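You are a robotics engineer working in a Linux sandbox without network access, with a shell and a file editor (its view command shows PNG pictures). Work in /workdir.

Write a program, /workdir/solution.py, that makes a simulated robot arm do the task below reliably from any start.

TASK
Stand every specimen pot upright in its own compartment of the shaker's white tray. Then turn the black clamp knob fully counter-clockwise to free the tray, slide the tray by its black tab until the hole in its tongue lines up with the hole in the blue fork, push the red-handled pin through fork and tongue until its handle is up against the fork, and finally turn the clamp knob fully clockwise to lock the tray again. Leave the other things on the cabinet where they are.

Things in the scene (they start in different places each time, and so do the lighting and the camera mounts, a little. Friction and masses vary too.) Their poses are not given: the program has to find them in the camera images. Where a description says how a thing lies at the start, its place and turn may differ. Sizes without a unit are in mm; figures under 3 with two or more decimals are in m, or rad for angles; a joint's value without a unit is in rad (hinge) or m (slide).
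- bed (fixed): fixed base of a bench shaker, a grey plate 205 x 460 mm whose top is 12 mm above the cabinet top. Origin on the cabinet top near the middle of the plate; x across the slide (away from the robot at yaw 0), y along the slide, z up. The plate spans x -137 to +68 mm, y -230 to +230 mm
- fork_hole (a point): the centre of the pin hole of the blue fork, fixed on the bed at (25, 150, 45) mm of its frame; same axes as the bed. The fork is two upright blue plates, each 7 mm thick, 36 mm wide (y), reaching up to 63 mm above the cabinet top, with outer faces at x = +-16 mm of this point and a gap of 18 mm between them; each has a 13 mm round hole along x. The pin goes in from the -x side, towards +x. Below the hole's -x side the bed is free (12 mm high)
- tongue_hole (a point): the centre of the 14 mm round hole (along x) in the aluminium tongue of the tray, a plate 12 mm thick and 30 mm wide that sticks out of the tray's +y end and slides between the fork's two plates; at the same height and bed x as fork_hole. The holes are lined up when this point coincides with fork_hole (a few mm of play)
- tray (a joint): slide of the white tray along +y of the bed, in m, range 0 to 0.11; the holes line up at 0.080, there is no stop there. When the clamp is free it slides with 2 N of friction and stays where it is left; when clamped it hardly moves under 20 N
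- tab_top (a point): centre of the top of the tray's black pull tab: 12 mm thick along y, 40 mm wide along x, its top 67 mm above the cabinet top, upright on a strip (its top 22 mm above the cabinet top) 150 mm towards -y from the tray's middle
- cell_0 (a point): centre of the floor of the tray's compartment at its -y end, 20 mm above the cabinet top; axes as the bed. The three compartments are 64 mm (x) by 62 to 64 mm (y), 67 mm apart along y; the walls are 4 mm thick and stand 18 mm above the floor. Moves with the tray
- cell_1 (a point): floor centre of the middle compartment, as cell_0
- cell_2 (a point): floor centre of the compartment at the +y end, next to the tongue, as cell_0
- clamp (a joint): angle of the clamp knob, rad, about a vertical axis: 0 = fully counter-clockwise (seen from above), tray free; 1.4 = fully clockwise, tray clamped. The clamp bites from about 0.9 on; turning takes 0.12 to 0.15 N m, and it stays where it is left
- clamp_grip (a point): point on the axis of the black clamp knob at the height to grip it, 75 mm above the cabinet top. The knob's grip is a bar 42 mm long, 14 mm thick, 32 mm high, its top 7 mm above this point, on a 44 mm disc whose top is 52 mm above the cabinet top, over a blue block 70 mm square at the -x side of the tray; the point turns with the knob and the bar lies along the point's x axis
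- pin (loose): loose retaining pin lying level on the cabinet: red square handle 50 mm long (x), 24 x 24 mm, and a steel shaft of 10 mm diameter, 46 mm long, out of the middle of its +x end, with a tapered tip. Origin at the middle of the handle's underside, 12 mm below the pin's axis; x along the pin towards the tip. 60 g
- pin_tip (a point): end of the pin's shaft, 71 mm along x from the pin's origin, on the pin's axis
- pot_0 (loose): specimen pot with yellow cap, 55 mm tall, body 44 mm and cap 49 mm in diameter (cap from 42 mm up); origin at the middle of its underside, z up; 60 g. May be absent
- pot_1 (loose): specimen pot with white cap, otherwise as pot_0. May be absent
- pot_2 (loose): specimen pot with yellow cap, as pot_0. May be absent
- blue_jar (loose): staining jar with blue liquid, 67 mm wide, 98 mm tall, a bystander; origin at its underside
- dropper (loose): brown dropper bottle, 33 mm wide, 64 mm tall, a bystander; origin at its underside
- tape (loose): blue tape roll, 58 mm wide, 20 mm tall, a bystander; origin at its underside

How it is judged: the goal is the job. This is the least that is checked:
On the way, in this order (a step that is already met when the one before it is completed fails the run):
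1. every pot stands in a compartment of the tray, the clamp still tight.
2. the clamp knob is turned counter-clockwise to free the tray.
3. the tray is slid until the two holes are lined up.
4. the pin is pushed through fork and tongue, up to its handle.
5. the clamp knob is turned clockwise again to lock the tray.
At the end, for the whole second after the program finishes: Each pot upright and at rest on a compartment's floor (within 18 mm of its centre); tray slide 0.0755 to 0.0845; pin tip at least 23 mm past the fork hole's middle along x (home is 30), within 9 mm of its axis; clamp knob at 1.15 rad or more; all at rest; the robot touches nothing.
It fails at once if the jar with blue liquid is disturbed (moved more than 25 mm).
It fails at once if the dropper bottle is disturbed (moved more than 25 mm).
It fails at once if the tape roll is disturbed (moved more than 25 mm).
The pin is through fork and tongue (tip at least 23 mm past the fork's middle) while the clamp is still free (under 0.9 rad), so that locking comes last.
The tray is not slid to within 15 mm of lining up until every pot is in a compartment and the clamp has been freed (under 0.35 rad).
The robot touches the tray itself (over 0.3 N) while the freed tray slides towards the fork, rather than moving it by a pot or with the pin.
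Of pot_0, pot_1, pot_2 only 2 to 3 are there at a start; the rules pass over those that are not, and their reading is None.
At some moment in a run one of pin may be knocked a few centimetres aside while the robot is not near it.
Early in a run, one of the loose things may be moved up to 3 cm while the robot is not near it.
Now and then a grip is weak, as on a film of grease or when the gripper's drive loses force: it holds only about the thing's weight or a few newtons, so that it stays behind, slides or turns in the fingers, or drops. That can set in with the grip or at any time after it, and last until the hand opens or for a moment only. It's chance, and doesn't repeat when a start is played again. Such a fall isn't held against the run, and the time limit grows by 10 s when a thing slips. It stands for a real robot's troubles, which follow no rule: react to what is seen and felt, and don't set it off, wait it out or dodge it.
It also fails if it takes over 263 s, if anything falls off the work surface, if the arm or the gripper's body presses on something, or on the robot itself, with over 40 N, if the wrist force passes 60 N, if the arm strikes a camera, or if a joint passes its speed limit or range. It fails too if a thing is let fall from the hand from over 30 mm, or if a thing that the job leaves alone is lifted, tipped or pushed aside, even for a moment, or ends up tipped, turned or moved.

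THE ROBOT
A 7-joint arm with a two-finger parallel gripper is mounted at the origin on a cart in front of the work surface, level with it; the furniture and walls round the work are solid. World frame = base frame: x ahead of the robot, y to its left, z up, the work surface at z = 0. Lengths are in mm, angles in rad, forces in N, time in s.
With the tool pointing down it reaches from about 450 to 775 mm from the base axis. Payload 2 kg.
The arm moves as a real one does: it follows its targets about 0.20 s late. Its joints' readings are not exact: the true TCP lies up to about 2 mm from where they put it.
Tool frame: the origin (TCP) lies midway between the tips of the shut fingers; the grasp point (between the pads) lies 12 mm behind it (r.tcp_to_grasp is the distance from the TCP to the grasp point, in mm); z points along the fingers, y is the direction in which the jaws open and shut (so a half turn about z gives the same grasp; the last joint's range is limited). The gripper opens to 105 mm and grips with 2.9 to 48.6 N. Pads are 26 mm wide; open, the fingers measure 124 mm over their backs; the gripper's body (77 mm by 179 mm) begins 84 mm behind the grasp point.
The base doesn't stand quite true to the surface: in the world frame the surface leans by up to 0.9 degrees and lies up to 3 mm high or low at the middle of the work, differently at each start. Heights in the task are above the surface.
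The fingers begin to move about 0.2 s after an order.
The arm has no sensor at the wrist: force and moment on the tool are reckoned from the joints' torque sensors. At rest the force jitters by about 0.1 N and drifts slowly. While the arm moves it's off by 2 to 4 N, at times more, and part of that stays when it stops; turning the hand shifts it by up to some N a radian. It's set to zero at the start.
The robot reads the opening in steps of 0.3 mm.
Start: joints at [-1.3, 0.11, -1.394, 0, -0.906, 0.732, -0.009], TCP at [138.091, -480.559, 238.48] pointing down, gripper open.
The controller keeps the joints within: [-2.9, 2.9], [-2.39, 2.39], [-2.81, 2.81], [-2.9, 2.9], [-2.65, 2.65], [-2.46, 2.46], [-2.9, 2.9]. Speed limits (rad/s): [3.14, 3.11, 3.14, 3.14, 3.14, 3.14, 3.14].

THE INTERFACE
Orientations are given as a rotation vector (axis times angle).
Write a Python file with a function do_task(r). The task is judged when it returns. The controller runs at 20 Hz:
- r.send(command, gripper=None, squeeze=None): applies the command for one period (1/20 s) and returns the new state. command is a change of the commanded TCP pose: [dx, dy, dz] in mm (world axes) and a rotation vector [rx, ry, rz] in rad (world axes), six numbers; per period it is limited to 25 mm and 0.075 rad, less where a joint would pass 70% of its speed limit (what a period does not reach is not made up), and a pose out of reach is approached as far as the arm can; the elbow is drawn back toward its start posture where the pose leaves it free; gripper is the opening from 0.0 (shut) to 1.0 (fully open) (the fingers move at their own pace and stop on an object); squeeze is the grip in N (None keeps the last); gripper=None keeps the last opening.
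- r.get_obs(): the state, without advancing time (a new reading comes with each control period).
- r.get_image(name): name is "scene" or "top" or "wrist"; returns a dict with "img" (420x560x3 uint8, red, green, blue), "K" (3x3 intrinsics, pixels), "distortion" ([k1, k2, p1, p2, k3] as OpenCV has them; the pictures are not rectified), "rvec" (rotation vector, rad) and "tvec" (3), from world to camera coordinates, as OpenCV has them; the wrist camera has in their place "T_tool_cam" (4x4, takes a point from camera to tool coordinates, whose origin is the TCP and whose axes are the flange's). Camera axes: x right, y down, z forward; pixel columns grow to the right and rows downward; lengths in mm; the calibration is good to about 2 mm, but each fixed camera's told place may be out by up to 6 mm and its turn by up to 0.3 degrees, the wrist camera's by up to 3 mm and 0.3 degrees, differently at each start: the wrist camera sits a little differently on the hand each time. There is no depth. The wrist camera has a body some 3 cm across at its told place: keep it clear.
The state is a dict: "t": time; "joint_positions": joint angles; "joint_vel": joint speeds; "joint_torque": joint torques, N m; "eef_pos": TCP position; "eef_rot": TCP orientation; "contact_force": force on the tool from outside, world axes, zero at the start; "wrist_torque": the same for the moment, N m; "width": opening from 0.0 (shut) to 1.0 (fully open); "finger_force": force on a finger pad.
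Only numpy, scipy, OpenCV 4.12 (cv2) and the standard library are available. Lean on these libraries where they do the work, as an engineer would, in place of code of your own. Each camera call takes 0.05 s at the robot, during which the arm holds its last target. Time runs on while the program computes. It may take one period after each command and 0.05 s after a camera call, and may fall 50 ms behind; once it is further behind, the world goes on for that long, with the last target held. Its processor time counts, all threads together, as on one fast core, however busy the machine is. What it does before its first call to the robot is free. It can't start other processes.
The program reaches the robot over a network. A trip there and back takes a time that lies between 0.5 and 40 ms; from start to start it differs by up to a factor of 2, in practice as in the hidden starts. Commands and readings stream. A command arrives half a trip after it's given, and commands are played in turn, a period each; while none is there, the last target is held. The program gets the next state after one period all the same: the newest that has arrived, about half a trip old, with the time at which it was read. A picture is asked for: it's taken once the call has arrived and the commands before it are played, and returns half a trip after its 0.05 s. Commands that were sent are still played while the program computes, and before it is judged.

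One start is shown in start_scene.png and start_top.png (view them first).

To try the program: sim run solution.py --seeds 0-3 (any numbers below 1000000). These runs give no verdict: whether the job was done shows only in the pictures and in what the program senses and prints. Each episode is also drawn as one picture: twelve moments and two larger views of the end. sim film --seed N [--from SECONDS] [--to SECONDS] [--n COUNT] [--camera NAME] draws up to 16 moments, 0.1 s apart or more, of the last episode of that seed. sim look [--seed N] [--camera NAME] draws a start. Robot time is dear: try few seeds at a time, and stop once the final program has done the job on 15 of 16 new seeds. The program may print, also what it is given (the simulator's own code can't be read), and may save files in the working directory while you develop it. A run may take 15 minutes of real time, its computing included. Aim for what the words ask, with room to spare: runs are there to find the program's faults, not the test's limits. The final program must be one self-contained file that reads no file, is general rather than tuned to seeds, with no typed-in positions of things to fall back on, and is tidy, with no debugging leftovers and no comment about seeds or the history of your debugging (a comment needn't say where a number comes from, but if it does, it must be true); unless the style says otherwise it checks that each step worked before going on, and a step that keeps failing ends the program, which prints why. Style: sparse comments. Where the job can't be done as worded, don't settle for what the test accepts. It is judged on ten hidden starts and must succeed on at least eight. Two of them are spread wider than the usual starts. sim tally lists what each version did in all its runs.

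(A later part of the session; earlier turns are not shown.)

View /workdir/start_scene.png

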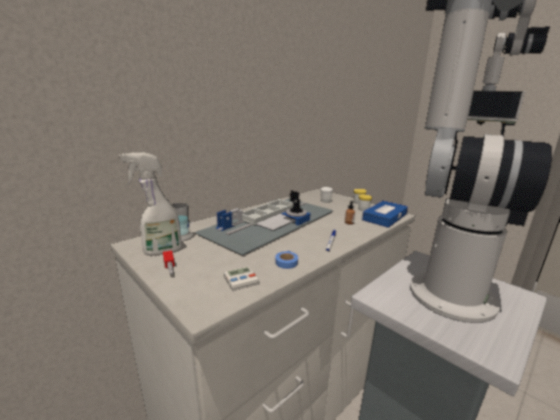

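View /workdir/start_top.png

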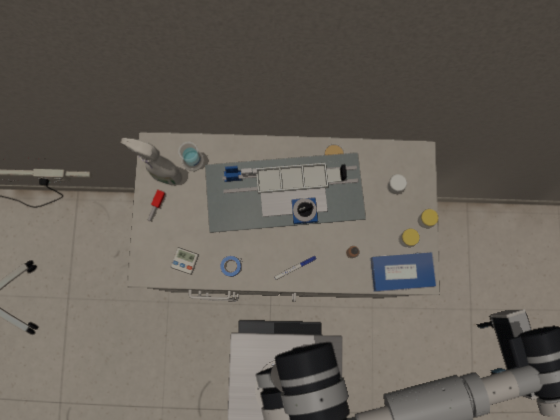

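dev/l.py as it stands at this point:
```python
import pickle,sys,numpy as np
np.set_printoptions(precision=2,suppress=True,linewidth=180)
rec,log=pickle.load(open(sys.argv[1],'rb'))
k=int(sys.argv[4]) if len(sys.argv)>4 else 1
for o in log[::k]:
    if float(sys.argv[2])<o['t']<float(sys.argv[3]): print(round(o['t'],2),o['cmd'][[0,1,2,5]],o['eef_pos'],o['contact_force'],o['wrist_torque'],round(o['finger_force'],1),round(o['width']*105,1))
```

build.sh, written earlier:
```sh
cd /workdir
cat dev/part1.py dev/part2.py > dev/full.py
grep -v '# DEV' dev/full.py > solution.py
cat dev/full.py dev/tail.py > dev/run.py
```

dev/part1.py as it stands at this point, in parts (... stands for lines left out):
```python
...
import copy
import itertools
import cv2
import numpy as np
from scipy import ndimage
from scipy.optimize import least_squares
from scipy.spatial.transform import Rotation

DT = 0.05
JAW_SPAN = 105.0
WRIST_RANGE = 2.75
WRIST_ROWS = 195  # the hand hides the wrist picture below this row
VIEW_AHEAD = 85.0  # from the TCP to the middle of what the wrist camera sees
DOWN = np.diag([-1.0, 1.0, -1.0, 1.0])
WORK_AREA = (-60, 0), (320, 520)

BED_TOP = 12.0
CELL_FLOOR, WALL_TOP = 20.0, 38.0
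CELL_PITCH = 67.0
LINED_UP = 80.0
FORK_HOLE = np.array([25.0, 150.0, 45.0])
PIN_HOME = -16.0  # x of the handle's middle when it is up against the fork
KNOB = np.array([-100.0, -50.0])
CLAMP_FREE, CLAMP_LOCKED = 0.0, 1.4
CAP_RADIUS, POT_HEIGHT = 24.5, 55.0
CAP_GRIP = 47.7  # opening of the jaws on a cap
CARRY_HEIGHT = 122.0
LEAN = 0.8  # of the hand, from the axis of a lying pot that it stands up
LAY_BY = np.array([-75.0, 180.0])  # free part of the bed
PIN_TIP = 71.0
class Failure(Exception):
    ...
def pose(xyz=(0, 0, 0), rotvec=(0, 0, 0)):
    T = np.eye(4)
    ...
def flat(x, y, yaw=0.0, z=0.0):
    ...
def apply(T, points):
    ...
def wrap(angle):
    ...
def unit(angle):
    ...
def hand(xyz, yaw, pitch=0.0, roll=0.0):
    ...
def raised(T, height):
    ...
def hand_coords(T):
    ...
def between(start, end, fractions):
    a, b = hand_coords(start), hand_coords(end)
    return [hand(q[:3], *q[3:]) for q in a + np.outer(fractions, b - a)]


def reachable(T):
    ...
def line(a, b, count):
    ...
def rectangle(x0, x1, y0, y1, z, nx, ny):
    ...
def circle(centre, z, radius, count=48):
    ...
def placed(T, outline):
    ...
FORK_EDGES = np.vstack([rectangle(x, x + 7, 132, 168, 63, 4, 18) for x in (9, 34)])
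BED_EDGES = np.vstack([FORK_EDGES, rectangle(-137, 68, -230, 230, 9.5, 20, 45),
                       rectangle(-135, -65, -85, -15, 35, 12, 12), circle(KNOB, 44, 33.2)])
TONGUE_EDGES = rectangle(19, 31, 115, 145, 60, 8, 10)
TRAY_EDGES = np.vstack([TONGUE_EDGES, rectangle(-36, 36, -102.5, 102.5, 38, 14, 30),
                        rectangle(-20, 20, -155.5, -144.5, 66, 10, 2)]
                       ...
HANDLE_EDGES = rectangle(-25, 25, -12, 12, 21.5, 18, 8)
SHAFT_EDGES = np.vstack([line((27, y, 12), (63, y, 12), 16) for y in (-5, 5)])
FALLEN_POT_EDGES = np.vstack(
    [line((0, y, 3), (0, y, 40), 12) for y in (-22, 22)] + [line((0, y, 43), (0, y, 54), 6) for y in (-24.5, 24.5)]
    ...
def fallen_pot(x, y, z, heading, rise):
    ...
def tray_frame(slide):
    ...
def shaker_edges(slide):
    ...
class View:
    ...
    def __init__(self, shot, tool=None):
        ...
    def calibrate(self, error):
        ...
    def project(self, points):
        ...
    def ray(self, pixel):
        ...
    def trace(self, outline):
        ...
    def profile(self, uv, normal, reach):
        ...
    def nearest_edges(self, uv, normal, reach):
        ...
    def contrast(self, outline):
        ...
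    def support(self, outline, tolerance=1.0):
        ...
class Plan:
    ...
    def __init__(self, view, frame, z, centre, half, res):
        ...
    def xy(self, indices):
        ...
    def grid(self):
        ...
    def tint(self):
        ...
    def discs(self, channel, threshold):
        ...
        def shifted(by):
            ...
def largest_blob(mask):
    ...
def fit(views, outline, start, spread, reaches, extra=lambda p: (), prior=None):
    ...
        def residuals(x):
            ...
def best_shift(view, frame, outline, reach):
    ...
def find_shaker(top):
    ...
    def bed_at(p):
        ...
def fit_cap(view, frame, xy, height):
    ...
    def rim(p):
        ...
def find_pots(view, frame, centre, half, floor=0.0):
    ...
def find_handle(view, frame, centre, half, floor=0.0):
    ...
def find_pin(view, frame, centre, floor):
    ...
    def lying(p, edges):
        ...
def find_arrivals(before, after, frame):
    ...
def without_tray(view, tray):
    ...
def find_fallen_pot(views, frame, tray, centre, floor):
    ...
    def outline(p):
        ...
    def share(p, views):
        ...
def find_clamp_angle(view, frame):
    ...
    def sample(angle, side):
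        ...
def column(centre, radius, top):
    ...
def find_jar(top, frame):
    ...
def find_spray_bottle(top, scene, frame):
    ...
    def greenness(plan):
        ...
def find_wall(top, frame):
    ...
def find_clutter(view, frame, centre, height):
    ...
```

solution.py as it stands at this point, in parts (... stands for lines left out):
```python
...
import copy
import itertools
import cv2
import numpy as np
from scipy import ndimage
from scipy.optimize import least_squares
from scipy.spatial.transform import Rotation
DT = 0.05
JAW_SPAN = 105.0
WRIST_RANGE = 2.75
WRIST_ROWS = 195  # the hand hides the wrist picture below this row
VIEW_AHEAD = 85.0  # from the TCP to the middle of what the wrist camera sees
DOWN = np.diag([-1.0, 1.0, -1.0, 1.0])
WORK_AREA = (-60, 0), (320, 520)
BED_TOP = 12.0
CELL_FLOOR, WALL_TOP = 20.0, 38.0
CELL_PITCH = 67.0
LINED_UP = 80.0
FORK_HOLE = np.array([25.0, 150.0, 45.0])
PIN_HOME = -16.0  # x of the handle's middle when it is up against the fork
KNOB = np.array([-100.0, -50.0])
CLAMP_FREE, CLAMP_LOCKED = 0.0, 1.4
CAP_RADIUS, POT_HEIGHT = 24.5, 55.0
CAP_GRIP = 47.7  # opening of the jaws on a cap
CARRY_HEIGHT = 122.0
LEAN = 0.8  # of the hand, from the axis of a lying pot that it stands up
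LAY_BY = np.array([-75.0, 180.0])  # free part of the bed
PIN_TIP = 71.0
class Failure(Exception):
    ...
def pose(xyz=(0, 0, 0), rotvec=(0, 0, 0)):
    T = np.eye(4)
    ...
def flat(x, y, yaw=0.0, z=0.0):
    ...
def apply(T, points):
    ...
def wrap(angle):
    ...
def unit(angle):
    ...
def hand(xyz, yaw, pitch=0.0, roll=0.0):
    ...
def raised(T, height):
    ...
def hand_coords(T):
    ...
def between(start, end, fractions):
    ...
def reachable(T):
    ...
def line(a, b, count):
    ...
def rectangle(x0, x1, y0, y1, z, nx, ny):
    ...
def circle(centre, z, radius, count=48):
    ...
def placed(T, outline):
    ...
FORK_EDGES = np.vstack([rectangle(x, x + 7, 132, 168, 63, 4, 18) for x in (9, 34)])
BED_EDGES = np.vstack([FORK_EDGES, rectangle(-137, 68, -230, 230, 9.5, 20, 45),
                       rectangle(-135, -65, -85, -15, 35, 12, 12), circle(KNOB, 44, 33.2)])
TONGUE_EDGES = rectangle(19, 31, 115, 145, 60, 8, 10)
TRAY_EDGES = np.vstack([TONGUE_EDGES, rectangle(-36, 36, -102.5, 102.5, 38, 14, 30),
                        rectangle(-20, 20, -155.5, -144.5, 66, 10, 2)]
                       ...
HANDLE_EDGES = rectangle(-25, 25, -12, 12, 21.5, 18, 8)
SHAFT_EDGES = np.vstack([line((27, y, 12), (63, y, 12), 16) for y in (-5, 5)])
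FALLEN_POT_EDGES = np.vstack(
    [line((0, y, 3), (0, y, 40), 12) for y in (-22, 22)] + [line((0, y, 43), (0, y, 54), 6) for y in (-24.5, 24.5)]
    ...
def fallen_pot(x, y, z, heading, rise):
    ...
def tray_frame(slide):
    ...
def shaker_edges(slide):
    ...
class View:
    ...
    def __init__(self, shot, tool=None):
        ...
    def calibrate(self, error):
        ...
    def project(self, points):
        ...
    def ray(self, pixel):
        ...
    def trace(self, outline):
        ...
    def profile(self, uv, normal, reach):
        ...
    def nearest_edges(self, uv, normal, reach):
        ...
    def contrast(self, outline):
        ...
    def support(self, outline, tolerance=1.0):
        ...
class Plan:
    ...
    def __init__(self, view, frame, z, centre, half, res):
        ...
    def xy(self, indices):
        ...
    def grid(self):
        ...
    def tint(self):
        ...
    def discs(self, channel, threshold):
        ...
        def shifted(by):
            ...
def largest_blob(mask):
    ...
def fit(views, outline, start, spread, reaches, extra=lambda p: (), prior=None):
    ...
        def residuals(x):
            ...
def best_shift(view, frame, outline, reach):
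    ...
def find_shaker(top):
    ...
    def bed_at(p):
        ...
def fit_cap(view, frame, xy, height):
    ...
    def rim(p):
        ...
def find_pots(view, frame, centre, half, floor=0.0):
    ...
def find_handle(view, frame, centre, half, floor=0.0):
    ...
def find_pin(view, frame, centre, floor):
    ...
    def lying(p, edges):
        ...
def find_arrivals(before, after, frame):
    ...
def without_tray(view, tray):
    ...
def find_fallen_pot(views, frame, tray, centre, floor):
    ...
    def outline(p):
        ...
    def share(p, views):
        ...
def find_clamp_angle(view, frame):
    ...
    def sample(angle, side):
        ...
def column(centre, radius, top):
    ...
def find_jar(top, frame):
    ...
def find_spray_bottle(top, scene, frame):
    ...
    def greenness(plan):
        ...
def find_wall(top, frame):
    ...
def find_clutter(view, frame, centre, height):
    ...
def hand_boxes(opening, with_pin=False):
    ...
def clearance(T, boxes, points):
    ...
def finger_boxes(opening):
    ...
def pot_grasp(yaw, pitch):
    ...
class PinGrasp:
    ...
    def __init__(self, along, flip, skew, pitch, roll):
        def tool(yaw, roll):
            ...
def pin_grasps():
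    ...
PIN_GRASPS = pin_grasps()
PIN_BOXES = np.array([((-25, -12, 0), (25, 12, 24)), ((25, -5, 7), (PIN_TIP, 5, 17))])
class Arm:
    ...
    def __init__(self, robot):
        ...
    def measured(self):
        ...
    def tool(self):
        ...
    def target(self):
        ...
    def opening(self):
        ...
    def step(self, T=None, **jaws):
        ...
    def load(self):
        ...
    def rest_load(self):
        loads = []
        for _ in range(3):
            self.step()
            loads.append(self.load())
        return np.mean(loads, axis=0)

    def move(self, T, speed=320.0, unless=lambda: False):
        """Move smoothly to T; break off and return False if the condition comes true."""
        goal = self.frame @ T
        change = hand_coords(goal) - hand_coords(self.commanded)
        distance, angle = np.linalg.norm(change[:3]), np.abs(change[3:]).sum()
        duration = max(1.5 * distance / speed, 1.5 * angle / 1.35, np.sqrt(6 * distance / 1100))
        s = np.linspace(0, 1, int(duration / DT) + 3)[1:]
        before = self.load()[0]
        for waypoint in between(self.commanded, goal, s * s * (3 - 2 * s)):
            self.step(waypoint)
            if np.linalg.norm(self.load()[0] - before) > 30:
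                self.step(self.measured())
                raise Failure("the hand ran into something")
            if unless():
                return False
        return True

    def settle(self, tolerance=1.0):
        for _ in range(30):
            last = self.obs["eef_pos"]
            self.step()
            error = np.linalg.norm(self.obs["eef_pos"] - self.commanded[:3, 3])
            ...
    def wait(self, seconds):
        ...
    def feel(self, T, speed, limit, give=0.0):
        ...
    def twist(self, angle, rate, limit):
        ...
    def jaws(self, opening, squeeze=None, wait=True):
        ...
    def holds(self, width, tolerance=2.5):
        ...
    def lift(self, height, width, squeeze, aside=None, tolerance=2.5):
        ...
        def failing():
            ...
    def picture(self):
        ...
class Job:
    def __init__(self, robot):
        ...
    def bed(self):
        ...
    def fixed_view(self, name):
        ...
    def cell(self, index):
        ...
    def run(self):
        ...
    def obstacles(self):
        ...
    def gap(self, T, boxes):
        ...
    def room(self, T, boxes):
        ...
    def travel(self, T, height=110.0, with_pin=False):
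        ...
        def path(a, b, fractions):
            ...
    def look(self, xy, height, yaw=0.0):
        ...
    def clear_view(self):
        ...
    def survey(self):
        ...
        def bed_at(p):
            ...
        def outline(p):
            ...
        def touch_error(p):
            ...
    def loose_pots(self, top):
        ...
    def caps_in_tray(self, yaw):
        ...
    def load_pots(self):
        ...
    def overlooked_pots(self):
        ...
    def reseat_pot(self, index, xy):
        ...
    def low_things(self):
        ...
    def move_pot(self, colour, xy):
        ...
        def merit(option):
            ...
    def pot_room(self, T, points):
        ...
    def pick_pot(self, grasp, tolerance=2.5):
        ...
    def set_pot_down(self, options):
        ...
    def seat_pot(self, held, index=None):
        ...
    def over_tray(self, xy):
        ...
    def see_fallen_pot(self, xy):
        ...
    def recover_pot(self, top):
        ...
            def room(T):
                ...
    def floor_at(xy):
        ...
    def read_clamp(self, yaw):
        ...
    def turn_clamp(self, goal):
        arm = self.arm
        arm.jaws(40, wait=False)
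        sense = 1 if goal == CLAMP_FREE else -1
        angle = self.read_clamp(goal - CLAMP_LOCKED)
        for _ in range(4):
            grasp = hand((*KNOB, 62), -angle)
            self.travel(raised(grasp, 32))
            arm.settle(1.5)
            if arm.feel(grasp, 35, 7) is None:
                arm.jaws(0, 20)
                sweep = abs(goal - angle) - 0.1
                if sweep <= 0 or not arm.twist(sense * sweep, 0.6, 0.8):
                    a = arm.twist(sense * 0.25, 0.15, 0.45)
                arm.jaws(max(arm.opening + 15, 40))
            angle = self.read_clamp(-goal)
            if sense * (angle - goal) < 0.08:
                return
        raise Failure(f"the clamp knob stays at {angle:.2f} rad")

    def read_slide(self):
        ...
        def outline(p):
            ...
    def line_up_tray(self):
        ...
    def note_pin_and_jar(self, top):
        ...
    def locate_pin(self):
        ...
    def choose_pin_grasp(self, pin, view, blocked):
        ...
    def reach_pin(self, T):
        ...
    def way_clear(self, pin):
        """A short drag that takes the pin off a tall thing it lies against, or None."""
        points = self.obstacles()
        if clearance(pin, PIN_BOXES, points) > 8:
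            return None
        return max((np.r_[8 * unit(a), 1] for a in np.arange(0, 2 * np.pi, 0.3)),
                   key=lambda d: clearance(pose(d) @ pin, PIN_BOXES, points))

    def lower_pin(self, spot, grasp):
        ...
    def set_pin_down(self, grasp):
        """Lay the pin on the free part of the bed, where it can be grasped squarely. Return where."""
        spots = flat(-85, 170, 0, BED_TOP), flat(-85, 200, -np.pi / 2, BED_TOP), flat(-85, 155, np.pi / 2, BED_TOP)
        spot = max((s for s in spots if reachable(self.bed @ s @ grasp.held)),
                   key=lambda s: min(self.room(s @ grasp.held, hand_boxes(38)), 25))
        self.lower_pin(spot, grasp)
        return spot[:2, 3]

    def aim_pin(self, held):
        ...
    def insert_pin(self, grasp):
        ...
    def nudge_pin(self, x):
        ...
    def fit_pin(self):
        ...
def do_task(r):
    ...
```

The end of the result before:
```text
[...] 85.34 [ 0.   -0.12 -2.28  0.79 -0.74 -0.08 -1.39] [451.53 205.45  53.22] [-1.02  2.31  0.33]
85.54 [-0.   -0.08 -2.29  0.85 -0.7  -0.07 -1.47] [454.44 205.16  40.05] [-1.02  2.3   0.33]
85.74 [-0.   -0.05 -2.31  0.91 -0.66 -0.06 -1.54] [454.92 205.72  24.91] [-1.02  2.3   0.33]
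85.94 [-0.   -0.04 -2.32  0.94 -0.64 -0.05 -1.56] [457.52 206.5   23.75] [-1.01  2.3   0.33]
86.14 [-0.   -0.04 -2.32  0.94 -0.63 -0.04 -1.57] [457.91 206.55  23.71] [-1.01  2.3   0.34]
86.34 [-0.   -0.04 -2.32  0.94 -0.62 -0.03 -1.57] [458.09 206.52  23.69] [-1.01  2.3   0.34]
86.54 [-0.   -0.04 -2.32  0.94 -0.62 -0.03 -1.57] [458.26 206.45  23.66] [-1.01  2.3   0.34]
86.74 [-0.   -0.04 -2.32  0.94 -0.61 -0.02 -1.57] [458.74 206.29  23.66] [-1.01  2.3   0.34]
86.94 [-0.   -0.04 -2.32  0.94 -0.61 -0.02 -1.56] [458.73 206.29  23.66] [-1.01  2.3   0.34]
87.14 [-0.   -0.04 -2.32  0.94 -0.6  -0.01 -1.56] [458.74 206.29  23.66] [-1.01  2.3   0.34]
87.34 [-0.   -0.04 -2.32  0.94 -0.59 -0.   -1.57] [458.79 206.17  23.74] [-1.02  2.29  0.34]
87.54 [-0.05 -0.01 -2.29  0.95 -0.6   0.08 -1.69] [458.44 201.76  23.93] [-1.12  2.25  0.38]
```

```bash
cd /workdir && python3 - <<'E'
def rep(f,a,b):
    s=open(f).read(); assert s.count(a)==1,(a,s.count(a)); open(f,'w').write(s.replace(a,b))
p1,p2='dev/part1.py','dev/part2.py'
rep(p1,'''    a, b = hand_coords(start), hand_coords(end)
    return [hand(q[:3], *q[3:]) for q in a + np.outer(fractions, b - a)]
''','''    """Poses on the straight way between two world poses, bent where it would pass close to the base."""
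    a, b = hand_coords(start), hand_coords(end)
    way = a + np.outer(fractions, b - a)
    nearest = min(np.hypot(*a[:2]), np.hypot(*b[:2]), 450)
    way[:, :2] *= np.maximum(nearest / np.linalg.norm(way[:, :2], axis=1, keepdims=True), 1)
    return [hand(q[:3], *q[3:]) for q in way]
''')
rep(p1,'WRIST_RANGE = 2.75\n','WRIST_RANGE = 2.75\nJOINT_SPEED = 1.9  # a little below where the controller starts to drop motion\n')
rep(p2,'''    def move(self, T, speed=320.0, unless=lambda: False):''','''    def move(self, T, speed=320.0, unless=lambda: False, pace=1.0):''')
rep(p2,'''np.sqrt(6 * distance / 1100))
''','''np.sqrt(6 * distance / 1100)) / pace
''')
rep(p2,'''            if unless():
                return False
        return True
''','''            if unless():
                return False
            if np.abs(self.obs["joint_vel"]).max() > JOINT_SPEED and pace > 0.2:
                print("  resync", self.obs["t"])  # DEV
                self.wait(0.7)
                self.commanded = self.measured()
                return self.move(T, speed, unless, pace / 2)
        return True
''')
rep(p2,'''        spots = flat(-85, 170, 0, BED_TOP), flat(-85, 200, -np.pi / 2, BED_TOP), flat(-85, 155, np.pi / 2, BED_TOP)
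        spot = max((s for s in spots if reachable(self.bed @ s @ grasp.held)),
                   key=lambda s: min(self.room(s @ grasp.held, hand_boxes(38)), 25))
        self.lower_pin(spot, grasp)
''','''        def spot_at(yaw):
            return flat(*LAY_BY, yaw, BED_TOP) @ flat(-20, 0)

        def merit(yaw):
            T = spot_at(yaw) @ grasp.held
            way = between(self.arm.commanded, self.bed @ T, np.linspace(0.1, 1, 10))
            return min(self.room(T, hand_boxes(38)), 25) - 2 * abs(yaw) + 10 * sum(map(reachable, way))

        spot = spot_at(max(np.arange(-1.8, 1.81, 0.3), key=merit))
        self.lower_pin(spot, grasp)
''')
rep(p2,'np.r_[8 * unit(a), 1]','np.r_[8 * unit(a), 3]')
rep(p2,'''                    a = arm.twist(sense * 0.25, 0.15, 0.45)
                    print("  stop", a, hand_coords(arm.tool), round(arm.opening, 1))  # DEV
''','''                    arm.twist(sense * 0.25, 0.15, 0.45)
                    print("  stop", hand_coords(arm.tool), round(arm.opening, 1))  # DEV
''')
E
sh dev/build.sh; sim run dev/run.py --seeds 26 2>&1 | cut -c1-200 | tail -22
```

```text
    slide [-0.07  0.01 80.23] 73.1
    pin [-84.89 342.02] [-83.9  343.99   5.55  -1.17] 0.0 75.2
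      pin grasp (-19, 0, 0, -0.75, 0) 0.3
      grip 23.5 45.0
      lower [ 0.25 -0.39  0.58] 23.5 45.0
    pin [-91.51 191.29] [-90.59 191.45   5.69   9.61] 12.0 91.0
      pin grasp (3, 0, 0, 0, 0) 20.0
      grip 23.8 45.0
      lower [ 0.06 -0.33  0.84] 23.8 45.0
      aim [ 0.25 -0.  ] [ 0.33 -0.3 ] 1.0 [-14.01 149.76  46.27]
      push 0.48 23.8 45.0
    pin [-16. 150.] [-18.32 150.1   -0.    27.01] 33.0 110.4
    clamp -0.012 112.5
      grip 14.2 19.9
    clamp 1.145 121.3
      grip 14.2 19.7
      stop [-99.86 -50.29  62.58  -1.45  -0.    -0.  ] 14.5
    clamp 1.386 129.2
    Done: pots loaded, tray pinned and clamp locked.
    dev/logs/31279.pk
seed 26 drawn, picture: /workdir/pics/film_72_26.png
1 run
```

```bash
cd /workdir && python3 dev/l.py dev/logs/31279.pk 114 128 3 | cut -c1-220
```

View /workdir/pics/film_72_26.png

```text
114.15 [0. 0. 0. 0.] [479.56 -39.    94.22] [ 0.95  2.09 -0.57] [0.03 0.06 0.27] 0.0 40.0
114.3 [-0.02 -0.01 -1.75 -0.  ] [479.66 -39.01  93.56] [ 0.37  2.43 -0.75] [0.   0.16 0.38] 0.0 40.0
114.45 [-0.02 -0.01 -1.75 -0.  ] [479.52 -38.99  89.88] [-0.3   1.76 -0.44] [0.02 0.1  0.33] 0.0 40.0
114.6 [-0.02 -0.01 -1.75 -0.  ] [479.22 -38.97  84.76] [ 0.38  0.92 -0.85] [-0.07  0.13  0.11] 0.0 40.0
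114.75 [-0.02 -0.01 -1.75 -0.  ] [479.19 -38.95  79.62] [0.97 1.74 0.19] [ 0.1  -0.09  0.19] 0.0 40.0
114.9 [-0.02 -0.01 -1.75 -0.  ] [479.16 -38.94  74.42] [0.16 0.97 0.83] [ 0.12 -0.14  0.14] 0.0 40.0
115.05 [-0.02 -0.01 -1.75 -0.  ] [479.12 -38.93  69.2 ] [ 0.08  0.77 -0.62] [-0.05  0.12  0.1 ] 0.0 40.0
115.2 [0. 0. 0. 0.] [478.91 -38.9   64.31] [-0.42  0.05 -0.2 ] [-0.01  0.04  0.06] 0.0 40.0
115.35 [0. 0. 0. 0.] [478.89 -38.9   62.37] [-0.6   0.57 -0.57] [-0.03  0.11  0.17] 0.0 40.0
115.5 [0. 0. 0. 0.] [479.12 -38.92  62.14] [-0.33  0.04  0.04] [-0.    0.01  0.04] 0.0 40.0
115.65 [0. 0. 0. 0.] [479.1  -38.91  62.02] [-0.51  0.34  0.25] [ 0.03 -0.02  0.13] 0.0 37.1
115.8 [0. 0. 0. 0.] [479.06 -38.85  61.96] [-0.47  1.58  1.05] [0.86 0.04 0.13] 4.3 14.2
115.95 [0. 0. 0. 0.] [479.05 -38.78  61.96] [-0.53  4.8   0.92] [ 0.94  0.1  -0.24] 19.9 14.2
116.1 [0. 0. 0. 0.] [479.06 -38.79  61.96] [-0.53  4.81  0.86] [ 0.94  0.11 -0.23] 19.9 14.2
116.25 [ 0.    0.    0.   -0.03] [479.   -38.79  61.96] [-1.51  4.67  2.08] [1.07 0.19 0.07] 20.0 13.9
116.4 [ 0.    0.    0.   -0.03] [478.98 -38.76  61.94] [-1.06  5.32  1.47] [1.1  0.34 0.18] 20.0 13.9
116.55 [ 0.    0.    0.   -0.03] [478.99 -38.77  61.95] [-0.38  6.47  2.58] [1.31 0.1  0.31] 20.0 13.9
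116.7 [ 0.    0.    0.   -0.03] [479.   -38.76  61.95] [-0.68  6.98  2.12] [1.34 0.22 0.39] 20.0 13.9
116.85 [ 0.    0.    0.   -0.03] [478.98 -38.74  61.94] [-0.84  6.42  1.69] [1.34 0.29 0.27] 20.0 13.9
117.0 [ 0.    0.    0.   -0.03] [479.01 -38.73  61.96] [-1.79  6.64  2.56] [1.45 0.17 0.31] 20.0 13.9
117.15 [ 0.    0.    0.   -0.03] [478.98 -38.75  61.94] [-1.02  6.97  1.51] [1.5  0.33 0.3 ] 20.0 13.9
117.3 [ 0.    0.    0.   -0.03] [478.98 -38.72  61.95] [-1.36  6.99  0.82] [1.56 0.46 0.27] 20.0 13.9
117.45 [ 0.    0.    0.   -0.03] [479.01 -38.72  61.96] [-1.69  7.54  1.31] [1.66 0.36 0.33] 20.0 13.9
117.6 [ 0.    0.    0.   -0.03] [479.01 -38.7   61.94] [-0.77  7.61  1.88] [1.69 0.15 0.32] 20.0 13.9
117.75 [ 0.    0.    0.   -0.03] [479.   -38.72  61.95] [-1.98  7.25  1.63] [1.73 0.22 0.11] 20.0 13.9
117.9 [ 0.    0.    0.   -0.03] [479.   -38.69  61.94] [-0.33  7.33  1.32] [1.8  0.18 0.21] 20.0 13.9
118.05 [ 0.    0.    0.   -0.03] [479.02 -38.68  61.96] [ 0.56  8.31 -0.14] [2.03 0.32 0.45] 20.0 13.9
118.2 [0.   0.   0.   0.12] [479.02 -38.7   61.95] [-0.82  8.71  1.6 ] [1.9  0.03 0.37] 20.0 13.9
118.35 [0. 0. 0. 0.] [479.05 -38.69  61.96] [0.4  9.56 0.75] [2.04 0.1  0.65] 20.0 13.9
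118.5 [0. 0. 0. 0.] [479.07 -38.93  61.96] [ 1.    1.84 -0.6 ] [0.16 0.03 0.36] 0.0 23.2
118.65 [0. 0. 0. 0.] [479.06 -38.94  61.95] [ 0.58  1.22 -0.42] [0.1  0.03 0.28] 0.0 38.8
118.8 [0. 0. 0. 0.] [479.04 -39.27  61.98] [ 0.38  0.94 -0.38] [0.1  0.05 0.22] 0.0 40.0
118.95 [ 0.03  0.01  2.61 -0.  ] [478.9  -39.42  61.68] [ 0.23  0.7  -1.01] [0.15 0.15 0.16] 0.0 40.0
119.1 [ 0.07  0.03  5.61 -0.  ] [478.87 -39.4   61.69] [ 1.15  0.79 -1.42] [0.17 0.1  0.19] 0.0 40.0
119.25 [ 0.07  0.03  5.61 -0.  ] [476.56 -39.24  71.42] [ 0.25  0.9  -1.25] [0.16 0.15 0.2 ] 0.0 40.0
119.4 [ 0.03  0.01  2.61 -0.  ] [479.55 -39.53  90.9 ] [-0.27  0.87 -2.14] [0.31 0.42 0.13] 0.0 40.0
119.55 [-0.7   2.97  0.17 -0.01] [480.44 -39.02 104.44] [ 0.56 -0.2  -0.95] [0.15 0.2  0.03] 0.0 40.0
119.7 [-1.64  6.94  0.41 -0.03] [479.26 -35.35 108.92] [-0.27 -0.2  -0.5 ] [0.03 0.08 0.02] 0.0 40.0
119.85 [-1.95  8.26  0.49 -0.03] [479.19 -22.07 113.42] [ 1.81  0.25 -1.51] [0.21 0.18 0.29] 0.0 40.0
120.0 [-1.64  6.94  0.41 -0.03] [474.09  -0.84 115.38] [-0.09 -0.12  0.59] [-0.09 -0.1  -0.03] 0.0 40.0
120.15 [-0.7   2.97  0.17 -0.01] [468.43  21.32 116.76] [ 0.07 -0.09 -0.21] [ 0.05  0.03 -0.03] 0.0 40.0
120.3 [0. 0. 0. 0.] [464.54  36.74 117.75] [ 1.12  1.1  -0.3 ] [ 0.12 -0.02  0.27] 0.0 40.0
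120.45 [0. 0. 0. 0.] [462.27  41.89 117.28] [ 0.42 -0.2   0.04] [ 0.01 -0.02  0.03] 0.0 40.0
120.6 [0. 0. 0. 0.] [460.85  42.55 115.72] [ 0.37 -1.1  -0.4 ] [ 0.02  0.02 -0.07] 0.0 40.0
120.75 [0. 0. 0. 0.] [460.4   42.66 115.15] [ 0.78 -0.93 -1.  ] [0.13 0.08 0.02] 0.0 40.0
120.9 [0. 0. 0. 0.] [460.26  42.8  114.96] [ 0.6  -1.   -0.59] [ 0.05  0.04 -0.03] 0.0 40.0
121.05 [0. 0. 0. 0.] [460.17  42.91 114.87] [ 0.36 -0.91 -0.73] [ 0.09  0.08 -0.06] 0.0 40.0
121.2 [0. 0. 0. 0.] [460.09  43.62 114.81] [ 0.66 -0.44 -0.91] [0.12 0.08 0.04] 0.0 40.0
121.41 [ 1.08 -4.58 -0.27  0.01] [460.07  43.76 114.78] [ 0.62 -0.57 -0.65] [0.09 0.05 0.02] 0.0 40.0
121.56 [ 1.81 -7.67 -0.45  0.02] [460.4   39.91 114.76] [-0.24  1.4   0.37] [ 0.03 -0.05  0.07] 0.0 40.0
121.71 [ 1.92 -8.11 -0.48  0.03] [461.38  23.65 113.26] [-0.13  2.12 -1.9 ] [0.39 0.28 0.28] 0.0 40.0
121.86 [ 1.4  -5.91 -0.35  0.02] [466.46   1.81 111.57] [ 0.84  1.3  -0.55] [0.14 0.03 0.33] 0.0 40.0
122.01 [ 0.25 -1.05 -0.06  0.  ] [472.42 -18.65 110.34] [ 0.11 -0.1  -0.63] [0.07 0.08 0.04] 0.0 40.0
122.16 [-0.04 -0.01 -3.13  0.  ] [475.26 -30.51 109.27] [-0.25  0.96 -0.92] [0.16 0.18 0.18] 0.0 40.0
122.31 [-0.03 -0.01 -2.29  0.  ] [477.37 -34.83 105.63] [ 0.23  1.24 -0.6 ] [0.14 0.08 0.25] 0.0 40.0
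122.46 [0. 0. 0. 0.] [481.18 -36.82 100.33] [ 0.69  1.02 -0.81] [0.15 0.09 0.21] 0.0 40.0
122.61 [0. 0. 0. 0.] [479.93 -37.48  95.78] [-0.39  1.55 -0.8 ] [0.15 0.12 0.22] 0.0 40.0
122.76 [0. 0. 0. 0.] [479.76 -37.81  94.64] [-0.37  1.3  -1.01] [0.18 0.18 0.17] 0.0 40.0
122.91 [0. 0. 0. 0.] [479.63 -38.36  94.26] [-1.19  0.92 -0.68] [0.12 0.17 0.02] 0.0 40.0
123.06 [-0.02 -0.01 -1.75 -0.  ] [479.57 -38.71  93.99] [-1.33  1.   -0.27] [0.09 0.12 0.03] 0.0 40.0
123.21 [-0.02 -0.01 -1.75  0.  ] [479.63 -38.84  91.37] [-1.45  0.84  0.11] [ 0.05  0.06 -0.03] 0.0 40.0
123.36 [-0.02 -0.01 -1.75  0.  ] [479.29 -38.9   86.48] [-0.33  0.4  -0.1 ] [0.03 0.03 0.02] 0.0 40.0
123.51 [-0.02 -0.01 -1.75  0.  ] [479.2  -38.94  81.33] [ 0.08  0.65 -0.09] [0.05 0.01 0.11] 0.0 40.0
123.66 [-0.02 -0.01 -1.75  0.  ] [479.16 -38.99  76.15] [ 0.04  0.64 -0.76] [0.13 0.12 0.12] 0.0 40.0
123.81 [-0.02 -0.01 -1.75  0.  ] [479.12 -39.03  70.93] [-0.21  0.79 -1.16] [0.19 0.2  0.1 ] 0.0 40.0
123.96 [0. 0. 0. 0.] [479.01 -39.05  65.75] [ 0.15  0.69 -0.72] [0.11 0.09 0.13] 0.0 40.0
124.11 [0. 0. 0. 0.] [478.75 -39.04  62.64] [ 0.19 -0.22 -0.01] [-0.02 -0.03 -0.01] 0.0 40.0
124.26 [0. 0. 0. 0.] [479.06 -39.06  62.17] [ 0.52 -0.62  0.65] [-0.1  -0.15 -0.03] 0.0 40.0
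124.41 [0. 0. 0. 0.] [479.11 -39.08  62.06] [ 0.37 -0.23  0.68] [-0.09 -0.13 -0.01] 0.0 40.0
124.56 [0. 0. 0. 0.] [479.06 -39.06  61.97] [ 0.21 -0.23  0.72] [-0.09 -0.13 -0.01] 0.0 22.7
124.71 [0. 0. 0. 0.] [479.21 -39.06  61.95] [0.07 0.5  1.08] [ 0.05 -0.06  0.19] 19.7 14.2
124.86 [0. 0. 0. 0.] [479.21 -39.04  61.94] [0.02 0.54 0.94] [ 0.05 -0.06  0.21] 19.7 14.2
125.01 [ 0.    0.    0.   -0.03] [479.21 -39.06  61.95] [-0.01  0.53  0.73] [ 0.11 -0.01  0.26] 19.7 14.2
125.16 [ 0.    0.    0.   -0.03] [479.18 -39.06  61.94] [-0.13  1.76  0.54] [0.18 0.09 0.5 ] 19.7 14.2
125.31 [0. 0. 0. 0.] [479.18 -39.06  61.95] [-0.55  0.21  1.21] [0.06 0.12 0.29] 19.8 14.2
125.46 [0. 0. 0. 0.] [479.16 -39.07  61.94] [-1.2  -0.2   0.99] [0.07 0.24 0.17] 19.8 14.2
125.61 [0. 0. 0. 0.] [479.15 -39.07  61.94] [-1.35  0.48  0.67] [0.15 0.3  0.27] 19.8 14.2
125.76 [ 0.    0.    0.   -0.01] [479.15 -39.07  61.93] [-1.15  0.9   0.67] [0.16 0.29 0.37] 19.8 14.2
125.91 [ 0.    0.    0.   -0.01] [479.15 -39.07  61.94] [-1.52  0.    1.26] [0.06 0.24 0.2 ] 19.8 14.2
126.06 [ 0.    0.    0.   -0.01] [479.16 -39.06  61.89] [-2.    0.98  6.09] [0.24 0.48 0.31] 19.8 14.2
126.21 [ 0.    0.    0.   -0.01] [479.12 -39.05  61.88] [-2.    1.18  5.55] [0.33 0.57 0.36] 19.8 14.2
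126.36 [ 0.    0.    0.   -0.01] [479.14 -39.07  61.9 ] [-2.72  1.73  6.51] [0.23 0.52 0.4 ] 19.8 14.2
126.51 [ 0.    0.    0.   -0.01] [479.13 -39.06  61.87] [-1.98  2.13  5.59] [0.4  0.57 0.93] 20.6 14.5
126.66 [0. 0. 0. 0.] [479.15 -39.19  61.89] [-1.5   2.57  5.59] [0.63 0.42 0.88] 21.4 15.0
126.81 [0. 0. 0. 0.] [479.04 -39.68  61.69] [ 0.08  0.51 -0.92] [0.14 0.09 0.12] 0.0 24.7
126.96 [0. 0. 0. 0.] [479.05 -39.71  61.66] [-0.06  0.45 -0.26] [0.07 0.02 0.05] 0.0 39.1
127.11 [0. 0. 0. 0.] [479.06 -39.7   61.65] [-0.01  0.48 -0.34] [0.08 0.03 0.05] 0.0 40.0
127.26 [0.03 0.01 2.61 0.  ] [479.06 -39.69  61.67] [-0.07  0.47 -0.32] [0.08 0.04 0.05] 0.0 40.0
127.41 [0.07 0.03 5.61 0.  ] [478.11 -39.61  61.74] [-0.41  0.32 -0.94] [ 0.1   0.07 -0.02] 0.0 40.0
127.56 [0.07 0.03 5.61 0.  ] [476.1  -39.49  71.78] [ 0.48  1.46 -1.29] [0.22 0.07 0.28] 0.0 40.0
127.71 [0.03 0.01 2.61 0.  ] [479.26 -39.79  91.06] [ 0.25  0.66 -0.26] [0.1  0.05 0.09] 0.0 40.0
127.86 [-0.7   2.97  0.17  0.  ] [480.2  -39.9  104.48] [-0.3  -0.29 -1.  ] [ 0.23  0.19 -0.11] 0.0 40.0
```

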